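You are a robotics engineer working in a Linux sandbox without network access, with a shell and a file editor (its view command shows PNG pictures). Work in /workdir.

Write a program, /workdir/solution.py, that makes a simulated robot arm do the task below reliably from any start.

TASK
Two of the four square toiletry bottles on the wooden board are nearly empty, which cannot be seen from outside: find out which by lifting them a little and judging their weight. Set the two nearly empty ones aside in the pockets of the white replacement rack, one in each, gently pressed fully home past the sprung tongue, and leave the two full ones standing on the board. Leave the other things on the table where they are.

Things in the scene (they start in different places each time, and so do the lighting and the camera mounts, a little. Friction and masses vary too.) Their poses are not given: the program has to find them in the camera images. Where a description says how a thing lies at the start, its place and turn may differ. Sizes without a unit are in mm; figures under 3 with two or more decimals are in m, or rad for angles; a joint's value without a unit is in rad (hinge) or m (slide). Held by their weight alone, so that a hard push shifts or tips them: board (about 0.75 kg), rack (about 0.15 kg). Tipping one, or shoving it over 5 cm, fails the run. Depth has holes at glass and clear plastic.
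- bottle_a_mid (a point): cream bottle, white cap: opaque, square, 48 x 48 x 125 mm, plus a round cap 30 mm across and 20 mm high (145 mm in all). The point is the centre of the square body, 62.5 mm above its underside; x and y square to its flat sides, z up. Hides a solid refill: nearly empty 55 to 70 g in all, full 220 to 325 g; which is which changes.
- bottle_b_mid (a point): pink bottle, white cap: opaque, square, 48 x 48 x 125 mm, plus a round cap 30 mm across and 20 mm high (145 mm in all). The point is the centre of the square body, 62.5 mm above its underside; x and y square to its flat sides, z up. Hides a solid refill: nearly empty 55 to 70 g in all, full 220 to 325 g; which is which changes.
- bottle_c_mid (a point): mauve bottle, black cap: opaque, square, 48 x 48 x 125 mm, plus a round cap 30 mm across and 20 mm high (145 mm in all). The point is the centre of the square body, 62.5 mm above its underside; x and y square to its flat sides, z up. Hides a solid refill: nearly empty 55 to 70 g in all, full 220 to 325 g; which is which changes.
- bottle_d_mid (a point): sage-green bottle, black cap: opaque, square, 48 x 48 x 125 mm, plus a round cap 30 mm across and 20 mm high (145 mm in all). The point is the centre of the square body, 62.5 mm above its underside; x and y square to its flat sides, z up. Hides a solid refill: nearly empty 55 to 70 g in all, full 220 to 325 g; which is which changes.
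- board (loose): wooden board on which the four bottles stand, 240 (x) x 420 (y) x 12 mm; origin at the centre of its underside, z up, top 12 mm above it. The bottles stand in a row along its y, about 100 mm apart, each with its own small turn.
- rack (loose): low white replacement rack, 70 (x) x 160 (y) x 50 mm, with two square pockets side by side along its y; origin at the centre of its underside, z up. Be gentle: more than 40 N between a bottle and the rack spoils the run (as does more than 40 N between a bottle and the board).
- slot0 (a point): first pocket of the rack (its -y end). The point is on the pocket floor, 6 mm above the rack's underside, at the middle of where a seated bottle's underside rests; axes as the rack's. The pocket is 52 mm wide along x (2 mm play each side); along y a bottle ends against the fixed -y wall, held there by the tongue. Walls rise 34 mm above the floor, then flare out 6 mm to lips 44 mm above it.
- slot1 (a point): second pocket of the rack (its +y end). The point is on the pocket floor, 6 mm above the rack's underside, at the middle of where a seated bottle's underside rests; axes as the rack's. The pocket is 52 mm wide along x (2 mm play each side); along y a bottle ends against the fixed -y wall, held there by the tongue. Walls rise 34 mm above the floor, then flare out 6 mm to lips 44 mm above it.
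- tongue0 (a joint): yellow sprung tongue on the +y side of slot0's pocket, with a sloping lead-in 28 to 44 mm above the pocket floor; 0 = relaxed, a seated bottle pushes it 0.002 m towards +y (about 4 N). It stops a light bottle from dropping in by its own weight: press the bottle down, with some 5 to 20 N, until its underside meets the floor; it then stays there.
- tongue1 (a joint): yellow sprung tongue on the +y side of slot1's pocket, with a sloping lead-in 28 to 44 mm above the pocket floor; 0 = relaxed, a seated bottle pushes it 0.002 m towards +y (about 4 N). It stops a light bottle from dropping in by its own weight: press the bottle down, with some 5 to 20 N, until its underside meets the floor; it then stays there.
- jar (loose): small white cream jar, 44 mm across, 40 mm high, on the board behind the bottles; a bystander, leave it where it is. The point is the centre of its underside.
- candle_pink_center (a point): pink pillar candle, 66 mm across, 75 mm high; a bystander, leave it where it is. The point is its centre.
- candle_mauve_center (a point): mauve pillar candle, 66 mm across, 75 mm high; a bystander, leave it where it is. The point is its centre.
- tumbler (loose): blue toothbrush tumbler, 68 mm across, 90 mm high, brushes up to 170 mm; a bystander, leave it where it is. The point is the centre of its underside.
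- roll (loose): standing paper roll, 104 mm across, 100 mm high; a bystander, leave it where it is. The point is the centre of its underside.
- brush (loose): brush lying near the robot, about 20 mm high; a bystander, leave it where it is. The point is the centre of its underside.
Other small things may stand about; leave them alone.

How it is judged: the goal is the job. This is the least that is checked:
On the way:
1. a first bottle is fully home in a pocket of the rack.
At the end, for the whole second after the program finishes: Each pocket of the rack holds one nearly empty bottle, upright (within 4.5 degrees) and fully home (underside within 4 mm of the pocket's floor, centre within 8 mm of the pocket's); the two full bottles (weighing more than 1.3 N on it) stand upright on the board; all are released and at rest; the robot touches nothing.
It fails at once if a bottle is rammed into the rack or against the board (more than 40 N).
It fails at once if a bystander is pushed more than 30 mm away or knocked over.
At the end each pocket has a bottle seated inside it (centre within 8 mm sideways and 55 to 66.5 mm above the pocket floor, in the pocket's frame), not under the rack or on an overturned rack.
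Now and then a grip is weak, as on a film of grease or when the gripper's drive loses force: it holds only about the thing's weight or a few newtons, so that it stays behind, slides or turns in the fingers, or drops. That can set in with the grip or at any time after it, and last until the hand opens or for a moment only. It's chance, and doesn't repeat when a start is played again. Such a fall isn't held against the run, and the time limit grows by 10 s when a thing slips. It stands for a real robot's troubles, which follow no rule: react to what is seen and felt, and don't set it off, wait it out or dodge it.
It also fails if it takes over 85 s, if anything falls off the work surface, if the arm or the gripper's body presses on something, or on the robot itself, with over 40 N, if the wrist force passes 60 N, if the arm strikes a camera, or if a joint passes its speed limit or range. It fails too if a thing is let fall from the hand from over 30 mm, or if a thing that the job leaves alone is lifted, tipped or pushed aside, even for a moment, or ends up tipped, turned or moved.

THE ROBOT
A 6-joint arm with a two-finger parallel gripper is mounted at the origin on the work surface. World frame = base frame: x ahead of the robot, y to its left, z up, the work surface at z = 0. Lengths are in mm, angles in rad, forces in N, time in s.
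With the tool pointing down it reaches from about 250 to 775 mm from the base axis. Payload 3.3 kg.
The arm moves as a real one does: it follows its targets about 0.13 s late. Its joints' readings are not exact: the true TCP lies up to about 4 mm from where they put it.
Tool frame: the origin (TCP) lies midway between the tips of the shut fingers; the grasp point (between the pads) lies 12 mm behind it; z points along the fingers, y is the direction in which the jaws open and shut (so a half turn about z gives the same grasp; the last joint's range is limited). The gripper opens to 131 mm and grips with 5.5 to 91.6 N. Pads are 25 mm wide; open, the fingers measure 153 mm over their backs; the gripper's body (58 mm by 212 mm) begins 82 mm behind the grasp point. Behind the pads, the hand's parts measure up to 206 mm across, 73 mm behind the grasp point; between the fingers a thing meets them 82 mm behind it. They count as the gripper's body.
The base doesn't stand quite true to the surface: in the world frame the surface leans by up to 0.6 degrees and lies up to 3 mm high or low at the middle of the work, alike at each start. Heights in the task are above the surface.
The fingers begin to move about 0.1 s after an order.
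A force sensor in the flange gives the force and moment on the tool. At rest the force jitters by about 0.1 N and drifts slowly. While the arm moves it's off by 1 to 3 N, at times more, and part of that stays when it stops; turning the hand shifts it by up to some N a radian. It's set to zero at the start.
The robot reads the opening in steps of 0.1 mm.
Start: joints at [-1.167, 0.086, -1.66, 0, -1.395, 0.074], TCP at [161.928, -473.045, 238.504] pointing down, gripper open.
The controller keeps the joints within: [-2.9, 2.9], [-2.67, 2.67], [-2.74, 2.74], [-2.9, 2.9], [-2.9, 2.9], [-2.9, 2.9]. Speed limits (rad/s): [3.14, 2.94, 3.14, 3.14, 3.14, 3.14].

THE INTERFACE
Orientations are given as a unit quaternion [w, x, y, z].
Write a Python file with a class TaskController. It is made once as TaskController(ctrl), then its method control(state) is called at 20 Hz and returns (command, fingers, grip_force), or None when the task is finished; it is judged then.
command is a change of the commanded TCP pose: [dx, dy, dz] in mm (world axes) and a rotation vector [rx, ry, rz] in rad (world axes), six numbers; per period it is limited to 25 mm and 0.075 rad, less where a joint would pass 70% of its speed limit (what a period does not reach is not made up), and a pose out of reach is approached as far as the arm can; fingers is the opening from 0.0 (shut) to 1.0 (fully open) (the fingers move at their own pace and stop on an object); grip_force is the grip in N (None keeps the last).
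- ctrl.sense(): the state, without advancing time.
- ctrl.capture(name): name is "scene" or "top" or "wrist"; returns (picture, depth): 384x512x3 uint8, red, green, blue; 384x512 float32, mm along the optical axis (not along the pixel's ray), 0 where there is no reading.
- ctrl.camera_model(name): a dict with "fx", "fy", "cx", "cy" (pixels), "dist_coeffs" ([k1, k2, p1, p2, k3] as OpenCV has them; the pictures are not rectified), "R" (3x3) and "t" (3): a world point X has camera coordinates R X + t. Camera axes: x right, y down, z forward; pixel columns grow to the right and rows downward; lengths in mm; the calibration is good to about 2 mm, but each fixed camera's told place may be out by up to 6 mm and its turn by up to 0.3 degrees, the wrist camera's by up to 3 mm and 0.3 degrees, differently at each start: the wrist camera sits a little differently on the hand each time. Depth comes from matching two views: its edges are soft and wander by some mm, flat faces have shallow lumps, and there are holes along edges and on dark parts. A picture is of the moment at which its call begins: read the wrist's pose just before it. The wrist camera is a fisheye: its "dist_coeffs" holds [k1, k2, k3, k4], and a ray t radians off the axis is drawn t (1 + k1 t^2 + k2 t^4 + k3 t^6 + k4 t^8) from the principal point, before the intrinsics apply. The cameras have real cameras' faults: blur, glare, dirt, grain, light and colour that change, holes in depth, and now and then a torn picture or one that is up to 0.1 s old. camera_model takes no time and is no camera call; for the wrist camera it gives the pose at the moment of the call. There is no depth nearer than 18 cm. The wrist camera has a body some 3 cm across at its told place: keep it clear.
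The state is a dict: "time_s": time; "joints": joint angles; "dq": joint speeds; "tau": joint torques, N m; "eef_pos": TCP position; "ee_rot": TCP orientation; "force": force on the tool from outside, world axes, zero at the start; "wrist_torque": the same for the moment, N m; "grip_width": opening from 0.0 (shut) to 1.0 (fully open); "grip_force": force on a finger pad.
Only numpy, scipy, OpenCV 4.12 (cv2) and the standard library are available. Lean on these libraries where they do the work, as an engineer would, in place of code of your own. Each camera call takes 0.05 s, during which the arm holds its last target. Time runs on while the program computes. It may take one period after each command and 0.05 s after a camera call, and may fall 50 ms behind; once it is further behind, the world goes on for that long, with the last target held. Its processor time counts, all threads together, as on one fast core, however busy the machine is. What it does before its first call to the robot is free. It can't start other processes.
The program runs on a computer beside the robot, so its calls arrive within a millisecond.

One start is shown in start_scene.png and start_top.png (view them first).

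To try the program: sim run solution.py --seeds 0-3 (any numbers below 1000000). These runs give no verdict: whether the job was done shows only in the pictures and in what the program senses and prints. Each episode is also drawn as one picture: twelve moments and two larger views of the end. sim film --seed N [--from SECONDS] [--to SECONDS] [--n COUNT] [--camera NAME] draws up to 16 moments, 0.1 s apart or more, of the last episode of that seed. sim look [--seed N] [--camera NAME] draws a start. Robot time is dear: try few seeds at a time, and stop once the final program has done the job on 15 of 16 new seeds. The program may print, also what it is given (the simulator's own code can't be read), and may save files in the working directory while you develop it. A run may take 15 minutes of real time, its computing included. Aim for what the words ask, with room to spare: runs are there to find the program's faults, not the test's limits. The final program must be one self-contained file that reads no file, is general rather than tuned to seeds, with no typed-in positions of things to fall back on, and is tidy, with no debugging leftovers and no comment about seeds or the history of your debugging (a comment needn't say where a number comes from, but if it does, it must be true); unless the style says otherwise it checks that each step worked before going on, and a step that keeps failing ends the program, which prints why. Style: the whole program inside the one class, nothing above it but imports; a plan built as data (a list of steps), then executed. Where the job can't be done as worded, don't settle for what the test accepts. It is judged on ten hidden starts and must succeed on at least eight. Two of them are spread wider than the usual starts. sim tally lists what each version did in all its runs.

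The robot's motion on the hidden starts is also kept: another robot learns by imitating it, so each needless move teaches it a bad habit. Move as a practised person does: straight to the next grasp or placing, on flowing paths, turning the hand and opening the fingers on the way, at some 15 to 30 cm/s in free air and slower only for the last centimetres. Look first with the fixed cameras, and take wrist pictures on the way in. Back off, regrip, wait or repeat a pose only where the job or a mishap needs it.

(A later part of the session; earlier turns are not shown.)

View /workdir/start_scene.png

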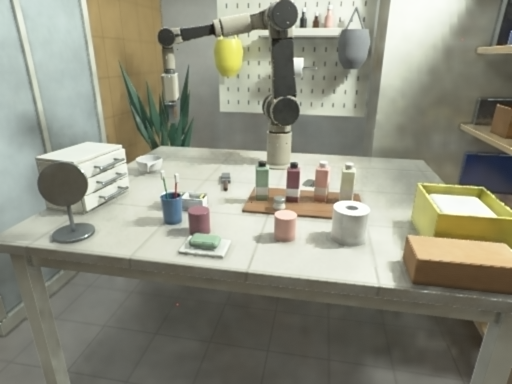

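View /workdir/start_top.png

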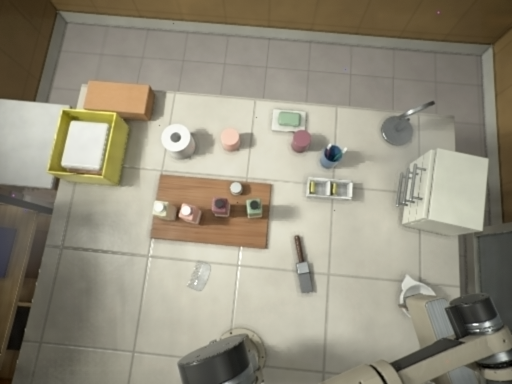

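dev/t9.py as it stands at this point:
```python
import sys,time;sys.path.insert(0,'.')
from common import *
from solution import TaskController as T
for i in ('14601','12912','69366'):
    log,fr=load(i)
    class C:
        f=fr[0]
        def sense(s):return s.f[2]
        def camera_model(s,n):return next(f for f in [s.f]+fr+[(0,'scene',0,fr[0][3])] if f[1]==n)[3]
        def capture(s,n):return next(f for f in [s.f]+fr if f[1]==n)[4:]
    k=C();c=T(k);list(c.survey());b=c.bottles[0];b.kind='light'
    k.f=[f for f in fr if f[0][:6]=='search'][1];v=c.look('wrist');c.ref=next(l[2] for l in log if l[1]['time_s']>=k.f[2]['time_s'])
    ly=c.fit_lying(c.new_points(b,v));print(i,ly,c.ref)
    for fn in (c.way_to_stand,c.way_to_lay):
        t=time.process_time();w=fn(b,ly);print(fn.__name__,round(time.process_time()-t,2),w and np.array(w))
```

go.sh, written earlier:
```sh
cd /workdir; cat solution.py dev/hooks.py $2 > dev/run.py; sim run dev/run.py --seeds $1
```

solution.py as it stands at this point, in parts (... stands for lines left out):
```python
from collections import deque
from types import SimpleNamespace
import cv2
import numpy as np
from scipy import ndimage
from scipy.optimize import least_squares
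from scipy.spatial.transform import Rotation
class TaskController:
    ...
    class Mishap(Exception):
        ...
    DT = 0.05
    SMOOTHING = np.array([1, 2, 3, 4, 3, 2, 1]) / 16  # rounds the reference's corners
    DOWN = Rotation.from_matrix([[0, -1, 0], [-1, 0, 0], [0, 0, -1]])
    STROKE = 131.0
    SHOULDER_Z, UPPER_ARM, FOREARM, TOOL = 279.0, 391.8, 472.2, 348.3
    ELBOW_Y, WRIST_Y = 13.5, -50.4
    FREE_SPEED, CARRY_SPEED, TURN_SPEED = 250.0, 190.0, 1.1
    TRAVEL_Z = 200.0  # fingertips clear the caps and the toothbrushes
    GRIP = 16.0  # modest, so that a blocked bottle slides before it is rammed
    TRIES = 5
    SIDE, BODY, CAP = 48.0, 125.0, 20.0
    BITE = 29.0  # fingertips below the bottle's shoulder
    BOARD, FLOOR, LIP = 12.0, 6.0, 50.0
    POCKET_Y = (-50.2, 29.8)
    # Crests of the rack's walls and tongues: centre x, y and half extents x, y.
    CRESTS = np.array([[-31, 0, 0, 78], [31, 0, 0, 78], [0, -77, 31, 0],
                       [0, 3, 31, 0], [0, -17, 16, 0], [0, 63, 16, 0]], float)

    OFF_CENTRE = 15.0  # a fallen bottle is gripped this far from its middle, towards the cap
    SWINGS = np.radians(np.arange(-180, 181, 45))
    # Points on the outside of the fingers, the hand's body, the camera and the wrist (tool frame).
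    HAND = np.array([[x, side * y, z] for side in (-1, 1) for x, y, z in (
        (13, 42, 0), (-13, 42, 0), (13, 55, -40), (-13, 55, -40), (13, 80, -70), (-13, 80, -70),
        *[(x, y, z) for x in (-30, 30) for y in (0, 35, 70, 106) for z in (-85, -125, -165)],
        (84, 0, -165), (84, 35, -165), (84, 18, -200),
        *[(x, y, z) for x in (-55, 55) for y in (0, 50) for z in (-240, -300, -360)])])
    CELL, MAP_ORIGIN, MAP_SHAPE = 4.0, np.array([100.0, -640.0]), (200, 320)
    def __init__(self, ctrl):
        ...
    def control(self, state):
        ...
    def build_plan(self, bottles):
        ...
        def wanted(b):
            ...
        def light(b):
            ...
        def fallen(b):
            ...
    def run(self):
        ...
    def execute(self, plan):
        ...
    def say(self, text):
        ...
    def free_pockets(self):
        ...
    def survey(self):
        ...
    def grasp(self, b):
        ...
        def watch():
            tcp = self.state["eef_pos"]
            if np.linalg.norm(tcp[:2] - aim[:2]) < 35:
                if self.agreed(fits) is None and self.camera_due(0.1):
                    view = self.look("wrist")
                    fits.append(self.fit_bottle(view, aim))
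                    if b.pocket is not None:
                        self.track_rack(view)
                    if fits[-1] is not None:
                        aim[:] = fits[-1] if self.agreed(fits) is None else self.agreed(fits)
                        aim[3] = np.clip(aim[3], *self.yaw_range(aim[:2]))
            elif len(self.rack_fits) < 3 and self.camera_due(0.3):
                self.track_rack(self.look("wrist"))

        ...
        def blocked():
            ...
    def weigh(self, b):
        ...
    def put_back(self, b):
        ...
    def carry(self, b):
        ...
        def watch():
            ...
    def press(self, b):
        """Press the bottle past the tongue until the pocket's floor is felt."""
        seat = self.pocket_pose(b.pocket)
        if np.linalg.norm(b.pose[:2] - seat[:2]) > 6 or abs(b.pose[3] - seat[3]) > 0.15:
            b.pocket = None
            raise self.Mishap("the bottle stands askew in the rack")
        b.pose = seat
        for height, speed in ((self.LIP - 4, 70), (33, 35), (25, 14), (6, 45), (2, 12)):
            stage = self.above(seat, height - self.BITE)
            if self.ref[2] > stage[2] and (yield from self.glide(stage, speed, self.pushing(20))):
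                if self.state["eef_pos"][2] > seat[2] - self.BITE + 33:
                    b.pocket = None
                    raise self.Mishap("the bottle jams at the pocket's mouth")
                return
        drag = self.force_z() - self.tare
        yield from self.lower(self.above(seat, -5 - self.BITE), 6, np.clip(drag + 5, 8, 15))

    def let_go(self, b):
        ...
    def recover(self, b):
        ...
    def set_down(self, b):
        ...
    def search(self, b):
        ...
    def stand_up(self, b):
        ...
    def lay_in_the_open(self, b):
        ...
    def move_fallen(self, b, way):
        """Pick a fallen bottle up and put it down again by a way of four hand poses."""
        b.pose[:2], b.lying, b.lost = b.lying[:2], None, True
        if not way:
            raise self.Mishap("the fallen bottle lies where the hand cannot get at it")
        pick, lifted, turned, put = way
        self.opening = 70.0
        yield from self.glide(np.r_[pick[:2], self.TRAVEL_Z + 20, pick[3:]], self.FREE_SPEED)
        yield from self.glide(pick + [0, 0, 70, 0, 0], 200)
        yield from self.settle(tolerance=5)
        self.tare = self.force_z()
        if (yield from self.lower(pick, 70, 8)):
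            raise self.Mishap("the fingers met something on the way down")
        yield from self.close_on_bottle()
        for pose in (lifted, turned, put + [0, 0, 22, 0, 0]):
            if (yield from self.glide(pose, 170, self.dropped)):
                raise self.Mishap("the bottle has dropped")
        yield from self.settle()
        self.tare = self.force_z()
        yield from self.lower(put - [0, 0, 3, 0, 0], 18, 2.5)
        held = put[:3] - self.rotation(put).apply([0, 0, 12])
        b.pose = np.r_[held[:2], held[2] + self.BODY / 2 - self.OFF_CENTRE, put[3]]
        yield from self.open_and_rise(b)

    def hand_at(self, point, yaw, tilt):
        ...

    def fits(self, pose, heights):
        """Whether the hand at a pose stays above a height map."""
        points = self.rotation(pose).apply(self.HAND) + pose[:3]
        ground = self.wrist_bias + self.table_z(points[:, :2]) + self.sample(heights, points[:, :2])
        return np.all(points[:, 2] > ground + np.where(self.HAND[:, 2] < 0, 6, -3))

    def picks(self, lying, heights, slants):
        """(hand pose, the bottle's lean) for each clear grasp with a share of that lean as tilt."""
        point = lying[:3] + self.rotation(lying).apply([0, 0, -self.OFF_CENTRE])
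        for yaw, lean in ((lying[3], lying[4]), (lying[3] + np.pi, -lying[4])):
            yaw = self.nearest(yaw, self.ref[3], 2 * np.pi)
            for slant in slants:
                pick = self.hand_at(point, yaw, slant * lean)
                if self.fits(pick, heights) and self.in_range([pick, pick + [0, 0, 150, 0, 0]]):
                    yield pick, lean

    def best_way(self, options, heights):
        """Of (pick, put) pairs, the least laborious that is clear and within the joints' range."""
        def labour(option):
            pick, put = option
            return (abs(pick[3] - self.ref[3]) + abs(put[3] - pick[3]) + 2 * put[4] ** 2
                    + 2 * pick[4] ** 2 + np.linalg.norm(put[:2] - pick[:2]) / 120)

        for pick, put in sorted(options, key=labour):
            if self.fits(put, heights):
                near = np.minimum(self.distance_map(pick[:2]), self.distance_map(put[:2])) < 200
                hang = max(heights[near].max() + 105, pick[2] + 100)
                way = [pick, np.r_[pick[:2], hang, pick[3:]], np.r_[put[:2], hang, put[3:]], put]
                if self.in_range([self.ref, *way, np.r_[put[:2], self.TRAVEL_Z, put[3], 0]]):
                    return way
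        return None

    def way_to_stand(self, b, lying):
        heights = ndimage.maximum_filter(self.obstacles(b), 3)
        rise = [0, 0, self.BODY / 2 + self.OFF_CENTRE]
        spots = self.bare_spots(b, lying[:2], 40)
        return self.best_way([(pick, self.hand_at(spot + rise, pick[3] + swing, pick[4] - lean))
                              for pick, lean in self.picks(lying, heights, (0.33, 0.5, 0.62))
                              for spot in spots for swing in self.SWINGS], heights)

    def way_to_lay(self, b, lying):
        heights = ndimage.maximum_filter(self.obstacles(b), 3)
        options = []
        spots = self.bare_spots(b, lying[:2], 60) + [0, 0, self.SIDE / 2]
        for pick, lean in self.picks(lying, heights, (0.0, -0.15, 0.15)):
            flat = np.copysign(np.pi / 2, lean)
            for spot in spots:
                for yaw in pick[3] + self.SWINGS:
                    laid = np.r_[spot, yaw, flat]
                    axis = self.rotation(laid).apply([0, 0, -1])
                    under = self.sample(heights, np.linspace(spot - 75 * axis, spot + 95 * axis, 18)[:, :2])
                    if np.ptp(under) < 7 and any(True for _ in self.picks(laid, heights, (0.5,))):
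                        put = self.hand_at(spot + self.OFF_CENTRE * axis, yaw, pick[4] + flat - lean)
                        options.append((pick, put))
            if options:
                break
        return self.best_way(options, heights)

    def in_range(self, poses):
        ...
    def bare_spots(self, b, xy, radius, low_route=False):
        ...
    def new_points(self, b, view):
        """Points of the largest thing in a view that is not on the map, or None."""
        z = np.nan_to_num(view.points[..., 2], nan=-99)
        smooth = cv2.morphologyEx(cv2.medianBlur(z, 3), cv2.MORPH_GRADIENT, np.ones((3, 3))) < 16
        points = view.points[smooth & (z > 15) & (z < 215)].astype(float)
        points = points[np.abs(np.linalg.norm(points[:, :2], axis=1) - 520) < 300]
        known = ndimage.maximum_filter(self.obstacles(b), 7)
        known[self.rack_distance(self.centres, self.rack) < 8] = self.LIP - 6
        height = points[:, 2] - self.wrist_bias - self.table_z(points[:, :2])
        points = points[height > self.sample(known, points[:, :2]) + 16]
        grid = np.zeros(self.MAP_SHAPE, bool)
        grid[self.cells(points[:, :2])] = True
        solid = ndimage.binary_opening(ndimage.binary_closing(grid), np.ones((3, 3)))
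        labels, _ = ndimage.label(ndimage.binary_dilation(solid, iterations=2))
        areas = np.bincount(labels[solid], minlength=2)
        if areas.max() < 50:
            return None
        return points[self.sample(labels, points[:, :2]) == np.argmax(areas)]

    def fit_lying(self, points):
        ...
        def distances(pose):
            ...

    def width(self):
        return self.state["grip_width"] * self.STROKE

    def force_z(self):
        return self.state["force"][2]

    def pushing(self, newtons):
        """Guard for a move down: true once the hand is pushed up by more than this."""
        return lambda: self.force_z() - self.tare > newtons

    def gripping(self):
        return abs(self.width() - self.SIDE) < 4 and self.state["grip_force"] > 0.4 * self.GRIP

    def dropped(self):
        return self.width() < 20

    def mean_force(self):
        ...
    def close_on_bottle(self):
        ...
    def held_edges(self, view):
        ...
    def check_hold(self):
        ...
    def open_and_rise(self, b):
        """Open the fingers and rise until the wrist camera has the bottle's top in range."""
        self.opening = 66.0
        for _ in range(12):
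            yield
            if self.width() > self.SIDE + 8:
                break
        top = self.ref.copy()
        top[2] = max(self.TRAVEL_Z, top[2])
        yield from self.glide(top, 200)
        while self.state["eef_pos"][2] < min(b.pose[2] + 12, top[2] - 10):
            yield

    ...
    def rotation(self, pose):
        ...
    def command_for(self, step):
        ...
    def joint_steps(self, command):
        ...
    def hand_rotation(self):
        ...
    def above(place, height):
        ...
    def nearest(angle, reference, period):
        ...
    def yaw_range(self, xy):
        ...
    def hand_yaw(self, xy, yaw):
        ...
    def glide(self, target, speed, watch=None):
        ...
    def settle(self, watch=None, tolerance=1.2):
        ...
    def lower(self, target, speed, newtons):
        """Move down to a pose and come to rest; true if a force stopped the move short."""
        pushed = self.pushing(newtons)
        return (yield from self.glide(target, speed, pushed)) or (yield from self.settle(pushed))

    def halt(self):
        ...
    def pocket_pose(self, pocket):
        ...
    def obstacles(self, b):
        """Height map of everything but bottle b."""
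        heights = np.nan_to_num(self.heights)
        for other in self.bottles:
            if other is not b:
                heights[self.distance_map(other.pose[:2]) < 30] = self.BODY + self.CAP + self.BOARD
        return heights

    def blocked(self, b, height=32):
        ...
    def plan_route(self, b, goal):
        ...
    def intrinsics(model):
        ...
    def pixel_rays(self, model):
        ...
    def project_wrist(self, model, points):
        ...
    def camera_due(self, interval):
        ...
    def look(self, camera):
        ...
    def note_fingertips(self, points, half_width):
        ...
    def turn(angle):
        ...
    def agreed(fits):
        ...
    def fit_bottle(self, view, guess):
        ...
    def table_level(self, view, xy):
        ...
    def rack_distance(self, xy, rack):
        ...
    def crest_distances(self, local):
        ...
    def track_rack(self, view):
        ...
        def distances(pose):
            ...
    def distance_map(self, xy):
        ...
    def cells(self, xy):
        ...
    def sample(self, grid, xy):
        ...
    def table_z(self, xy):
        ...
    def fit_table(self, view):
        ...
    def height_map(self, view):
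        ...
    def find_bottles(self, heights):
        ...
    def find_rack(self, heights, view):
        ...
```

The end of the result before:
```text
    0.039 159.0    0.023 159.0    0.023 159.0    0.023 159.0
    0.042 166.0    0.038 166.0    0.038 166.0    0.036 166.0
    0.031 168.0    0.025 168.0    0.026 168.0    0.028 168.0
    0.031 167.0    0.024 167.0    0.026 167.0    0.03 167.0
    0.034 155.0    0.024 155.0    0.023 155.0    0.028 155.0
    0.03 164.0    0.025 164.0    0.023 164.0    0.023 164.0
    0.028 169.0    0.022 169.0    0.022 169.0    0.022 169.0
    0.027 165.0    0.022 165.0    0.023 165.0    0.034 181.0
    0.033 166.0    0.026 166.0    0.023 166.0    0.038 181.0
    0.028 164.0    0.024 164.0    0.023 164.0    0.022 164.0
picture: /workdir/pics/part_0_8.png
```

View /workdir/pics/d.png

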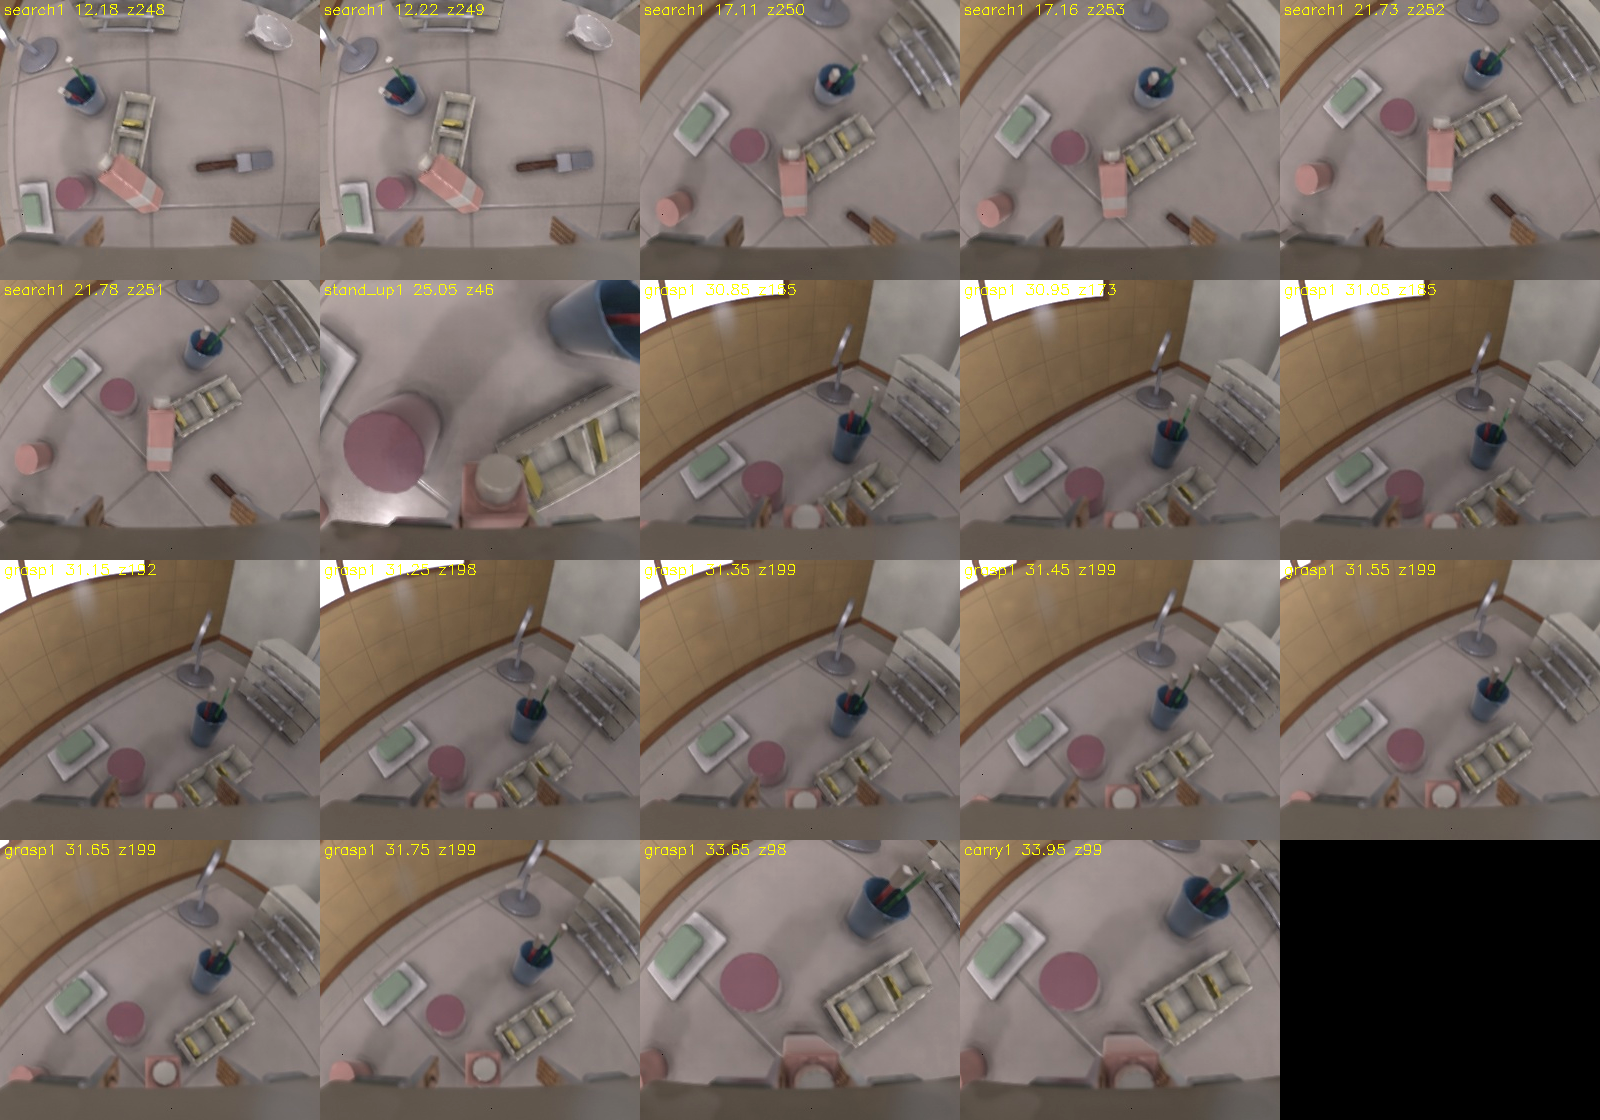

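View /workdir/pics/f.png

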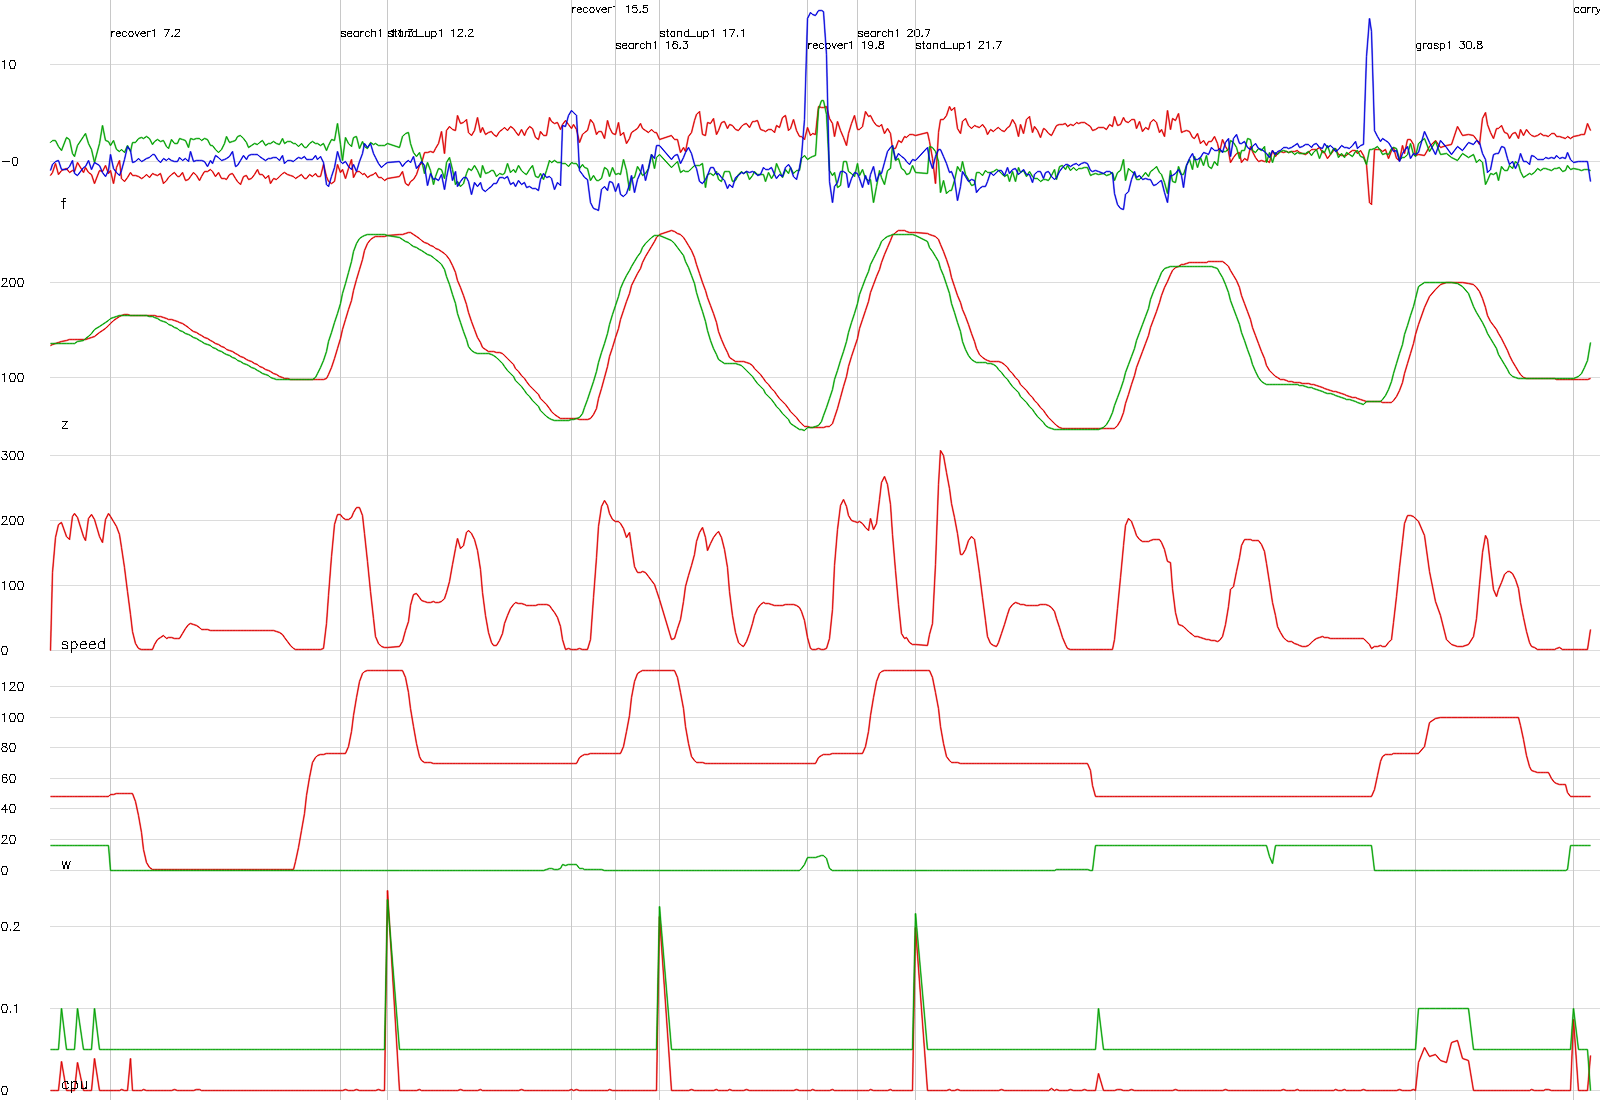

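```bash
cd /workdir; python3 - <<'E'
s=open('solution.py').read()
def rep(a,b):
    global s
    assert s.count(a)==1,(s.count(a),a); s=s.replace(a,b)
def between(a,b,new):
    global s
    assert s.count(a)==1,(s.count(a),a)
    i=s.index(a);j=s.index(b,i); s=s[:i]+new+s[j:]
between("    def picks(","    def best_way(",'''    def picks(self, lying, heights, slants):
        """Clear grasps of a fallen bottle, the hand tilted by each share of the bottle's lean.

        Yields the hand pose, that lean, and how far towards the cap from the middle it grips.
        """
        axis = self.rotation(lying).apply([0, 0, -1])
        for yaw, lean in ((lying[3], lying[4]), (lying[3] + np.pi, -lying[4])):
            yaw = self.nearest(yaw, self.ref[3], 2 * np.pi)
            for slant in slants:
                for along in (15, -8) if slant > 0.2 else (0, -30, 30):
                    pick = self.hand_at(lying[:3] + along * axis, yaw, slant * lean)
                    if self.fits(pick, heights) and self.in_range([pick, pick + [0, 0, 150, 0, 0]]):
                        yield pick, lean, along
                        break

''')
between("        rise = [0, 0, self.BODY / 2","    def way_to_lay(",'''        middles = self.bare_spots(b, lying[:2], 40) + [0, 0, self.BODY / 2]
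        return self.best_way([(pick, self.hand_at(middle + [0, 0, along], pick[3] + swing, pick[4] - lean))
                              for pick, lean, along in self.picks(lying, heights, (0.33, 0.5, 0.62))
                              for middle in middles for swing in self.SWINGS], heights)

''')
rep("for pick, lean in self.picks(lying, heights, (0.0,","for pick, lean, along in self.picks(lying, heights, (0.0,")
rep("spot + self.OFF_CENTRE * axis","spot + along * axis")
rep('''        held = put[:3] - self.rotation(put).apply([0, 0, 12])
        b.pose = np.r_[held[:2], held[2] + self.BODY / 2 - self.OFF_CENTRE, put[3]]
''','''        xy = (put[:3] - self.rotation(put).apply([0, 0, 12]))[:2]
        ground = self.wrist_bias + self.table_z(xy) + self.sample(self.obstacles(b), xy)
        b.pose = np.r_[xy, ground + self.BODY, put[3]]
''')
rep("    OFF_CENTRE = 15.0  # a fallen bottle is gripped this far from its middle, towards the cap\n","")
rep('''        heights = np.nan_to_num(self.heights)
        for other''','''        heights = np.nan_to_num(self.heights)
        heights[self.rack_distance(self.centres, self.rack) == 0] = self.LIP
        for other''')
rep("        known[self.rack_distance(self.centres, self.rack) < 8] = self.LIP - 6\n","")
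rep("self.sample(known, points[:, :2]) + 16]","self.sample(known, points[:, :2]) + 13]")
rep("            if np.linalg.norm(tcp[:2] - aim[:2]) < 35:","            if np.linalg.norm(tcp[:2] - aim[:2]) < 35 and abs(self.sent[4]) < 0.05:")
rep("        self.opening = 66.0","        self.opening = max(self.opening, 66.0)")
rep('''        pushed = self.pushing(newtons)
        return (yield from self.glide(target, speed, pushed)) or (yield from self.settle(pushed))''','''        def stop():
            return self.pushed(newtons) or self.dropped()

        return (yield from self.glide(target, speed, stop)) or (yield from self.settle(stop))''')
rep("true if a force stopped the move short","true if a force or a drop stopped it short")
between("    def pushing(","    def gripping(",'''    def pushed(self, newtons):
        return self.force_z() - self.tare > newtons

''')
rep("self.pushing(20)","lambda: self.pushed(20)")
open('solution.py','w').write(s)
E
python3 dev/t9.py 2>&1 | grep way; sh dev/go.sh 7,3,10,11 dev/inj.py
```

```text
way_to_stand 0.03 None
way_to_lay 0.09 [[ 511.43 -410.65   43.48   -0.15    0.  ]
seed 7: ran (50.07 s, 0.27 s of it while the program computed)
  peaks (forces smoothed over 0.04 s; joint_speed as a share of its limit): {'wrist_N': 11.49, 'joint_speed': 0.54}
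  printed:
    id 60154
    [  4.1 s]   grasped [438.42 -40.7  140.62  -0.3 ] w=48.0 dF=-0.6 tips=[-0.78  0.24] nrack=3 rack=[ 586.12 -285.57    2.53    0.  ]
    [  6.1 s] bottle 1 reads 1.95 N: full
    [  7.5 s]   left at [-0.09  0.91] dz=-0.4 h=11.5 dyaw=1.0
    [  9.9 s]   grasped [506.58  28.25 141.3   -0.22] w=48.3 dF=0.5 tips=[-0.78  0.25] nrack=3 rack=[ 586.12 -285.57    2.53    0.  ]
    [ 10.8 s] bottle 2 reads 0.55 N: light
    [ 11.9 s] INJECT
    [ 12.0 s] carry, bottle 2: the grip has gone slack
    [ 26.4 s]   grasped [670.25 -67.52 128.8    0.45] w=47.8 dF=1.5 tips=[-0.78  0.25] nrack=3 rack=[ 588.6  -283.77    2.31   -0.  ]
    [ 28.5 s]   carried nrack=10 rack=[ 588.75 -284.89    2.03    0.  ] meanF=0.84
    [ 31.2 s]   pressed dz=-0.1 F=10.7
    [ 32.0 s]   left at [ 0.26 -1.09] dz=-1.0 h=5.5 dyaw=0.1
    [ 35.7 s]   grasped [522.74 132.94 142.17  -0.58] w=48.0 dF=-0.1 tips=[-0.57  0.26] nrack=3 rack=[ 588.05 -285.48    2.19    0.01]
    [ 36.7 s] bottle 3 reads 3.50 N: full
    [ 38.2 s]   left at [-0.21  0.29] dz=-0.3 h=11.4 dyaw=-1.4
    [ 40.7 s]   grasped [610.06 208.73 142.83  -0.44] w=47.8 dF=0.8 tips=[-0.56  0.25] nrack=3 rack=[ 588.05 -285.48    2.19    0.01]
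    [ 41.7 s] bottle 4 reads 1.02 N: light
    [ 44.9 s]   carried nrack=9 rack=[ 589.03 -283.65    1.77    0.01] meanF=0.98
    [ 47.4 s]   pressed dz=0.7 F=8.5
    [ 48.2 s]   left at [ 0.22 -0.1 ] dz=0.1 h=5.6 dyaw=0.4
    [ 48.2 s] done: both nearly empty bottles are home in the rack
seed 3: ran (35.26 s, 0.21 s of it while the program computed)
  peaks (forces smoothed over 0.04 s; joint_speed as a share of its limit): {'wrist_N': 10.84, 'joint_speed': 0.21}
  printed:
    id 34085
    [  4.5 s]   grasped [595.09  29.96 140.58   0.31] w=47.8 dF=1.4 tips=[-0.87  1.1 ] nrack=3 rack=[ 445.55 -306.29    0.24    0.15]
    [  5.5 s] bottle 1 reads 1.38 N: light
    [  7.0 s] INJECT
    [  7.2 s] carry, bottle 1: the grip has gone slack
    [  9.0 s] search, bottle 1: what lies there does not look like the bottle
    [  9.1 s] search, bottle 1: what lies there does not look like the bottle
    [ 12.3 s]   grasped [ 507.28 -220.21  126.23    0.22] w=47.8 dF=2.3 tips=[-0.77  1.13] nrack=3 rack=[ 446.88 -305.29   -0.03    0.15]
    [ 13.8 s]   carried nrack=8 rack=[ 446.78 -305.4     0.13    0.16] meanF=0.65
    [ 16.3 s]   pressed dz=0.4 F=9.5
    [ 17.1 s]   left at [ 0.39 -0.63] dz=-0.0 h=6.3 dyaw=-1.1
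    [ 21.1 s]   grasped [603.5  130.77 141.34   0.19] w=47.8 dF=2.0 tips=[-0.89  1.08] nrack=3 rack=[ 446.51 -306.45    0.02    0.16]
    [ 22.1 s] bottle 2 reads 3.03 N: full
    [ 23.6 s]   left at [-0.04  0.13] dz=0.2 h=12.8 dyaw=-0.4
    [ 25.9 s]   grasped [553.68 229.38 141.98   0.14] w=48.2 dF=0.1 tips=[-0.9   1.05] nrack=3 rack=[ 446.51 -306.45    0.02    0.16]
    [ 26.9 s] bottle 3 reads 1.24 N: light
    [ 30.1 s]   carried nrack=9 rack=[ 446.5  -305.27    0.26    0.15] meanF=1.15
    [ 32.6 s]   pressed dz=0.7 F=8.2
    [ 33.4 s]   left at [ 0.2  -0.28] dz=0.8 h=6.6 dyaw=-0.6
    [ 33.4 s] done: both nearly empty bottles are home in the rack
seed 10: ran (41.57 s, 0.22 s of it while the program computed)
  peaks (forces smoothed over 0.04 s; joint_speed as a share of its limit): {'wrist_N': 11.72, 'joint_speed': 0.3}
  printed:
    id 39784
    [  4.2 s]   grasped [478.45 -15.24 137.42  -0.37] w=48.1 dF=-0.1 tips=[-1.75 -0.84] nrack=3 rack=[ 494.29 -317.56   -1.42   -0.09]
    [  5.2 s] bottle 1 reads 3.32 N: full
    [  6.7 s]   left at [0.16 0.26] dz=0.0 h=11.7 dyaw=-1.0
    [  9.0 s]   grasped [508.08  96.34 138.53  -0.08] w=48.0 dF=0.4 tips=[-1.91 -0.8 ] nrack=3 rack=[ 494.29 -317.56   -1.42   -0.09]
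    [  9.9 s] bottle 2 reads 2.98 N: full
    [ 11.5 s]   left at [0.26 1.49] dz=-0.1 h=12.3 dyaw=1.3
    [ 13.7 s]   grasped [545.11 185.54 139.37  -0.11] w=47.8 dF=0.1 tips=[-2.2 -0.8] nrack=3 rack=[ 494.29 -317.56   -1.42   -0.09]
    [ 14.6 s] bottle 3 reads 1.17 N: light
    [ 15.8 s] INJECT
    [ 16.0 s] carry, bottle 3: the grip has gone slack
    [ 20.3 s]   grasped [379.12 118.54 126.42   0.02] w=47.8 dF=0.6 tips=[-2.05 -0.79] nrack=0 rack=[ 494.29 -317.56   -1.42   -0.09]
    [ 23.5 s]   carried nrack=8 rack=[ 495.04 -316.49   -1.57   -0.08] meanF=0.71
    [ 26.2 s]   pressed dz=-0.4 F=9.9
    [ 27.0 s]   left at [0.04 0.45] dz=-0.7 h=5.8 dyaw=-0.4
    [ 31.4 s]   grasped [550.2  288.72 140.2   -0.07] w=48.0 dF=-0.5 tips=[-1.89 -0.77] nrack=3 rack=[ 495.66 -316.6    -1.79   -0.07]
    [ 32.4 s] bottle 4 reads 1.46 N: light
    [ 36.4 s]   carried nrack=10 rack=[ 494.99 -315.32   -1.61   -0.08] meanF=1.07
    [ 39.0 s]   pressed dz=0.5 F=8.4
    [ 39.8 s]   left at [0.36 0.21] dz=-0.0 h=5.6 dyaw=1.4
    [ 39.8 s] done: both nearly empty bottles are home in the rack
seed 11: ran (17.27 s, 0.32 s of it while the program computed)
  peaks (forces smoothed over 0.04 s; joint_speed as a share of its limit): {'wrist_N': 3.43, 'joint_speed': 0.36}
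  printed:
    id 05628
    [  4.6 s]   grasped [419.92 109.32 138.93  -0.17] w=48.0 dF=-0.5 tips=[-2.84  1.78] nrack=3 rack=[ 563.25 -387.83   -3.15   -0.09]
    [  5.6 s] bottle 1 reads 2.88 N: full
    [  7.1 s]   left at [ 0.67 -0.26] dz=-0.0 h=12.5 dyaw=1.6
    [  9.3 s]   grasped [495.56 183.36 139.83  -0.32] w=47.8 dF=-0.0 tips=[-2.84  1.78] nrack=3 rack=[ 563.25 -387.83   -3.15   -0.09]
    [ 10.3 s] bottle 2 reads 0.83 N: light
    [ 12.4 s] INJECT
    [ 12.5 s] carry, bottle 2: the grip has gone slack
    [ 14.6 s] search, bottle 2: what lies there does not look like the bottle
    [ 14.7 s] search, bottle 2: what lies there does not look like the bottle
    [ 15.7 s] search, bottle 2: what lies there does not look like the bottle
    [ 15.8 s] search, bottle 2: what lies there does not look like the bottle
    [ 15.8 s] stopped: search keeps failing: what lies there does not look like the bottle
seed 3 drawn, picture: /workdir/pics/film_33_3.png
seed 7 drawn, picture: /workdir/pics/film_33_7.png
seed 10 drawn, picture: /workdir/pics/film_33_10.png
seed 11 drawn, picture: /workdir/pics/film_33_11.png
4 run
```

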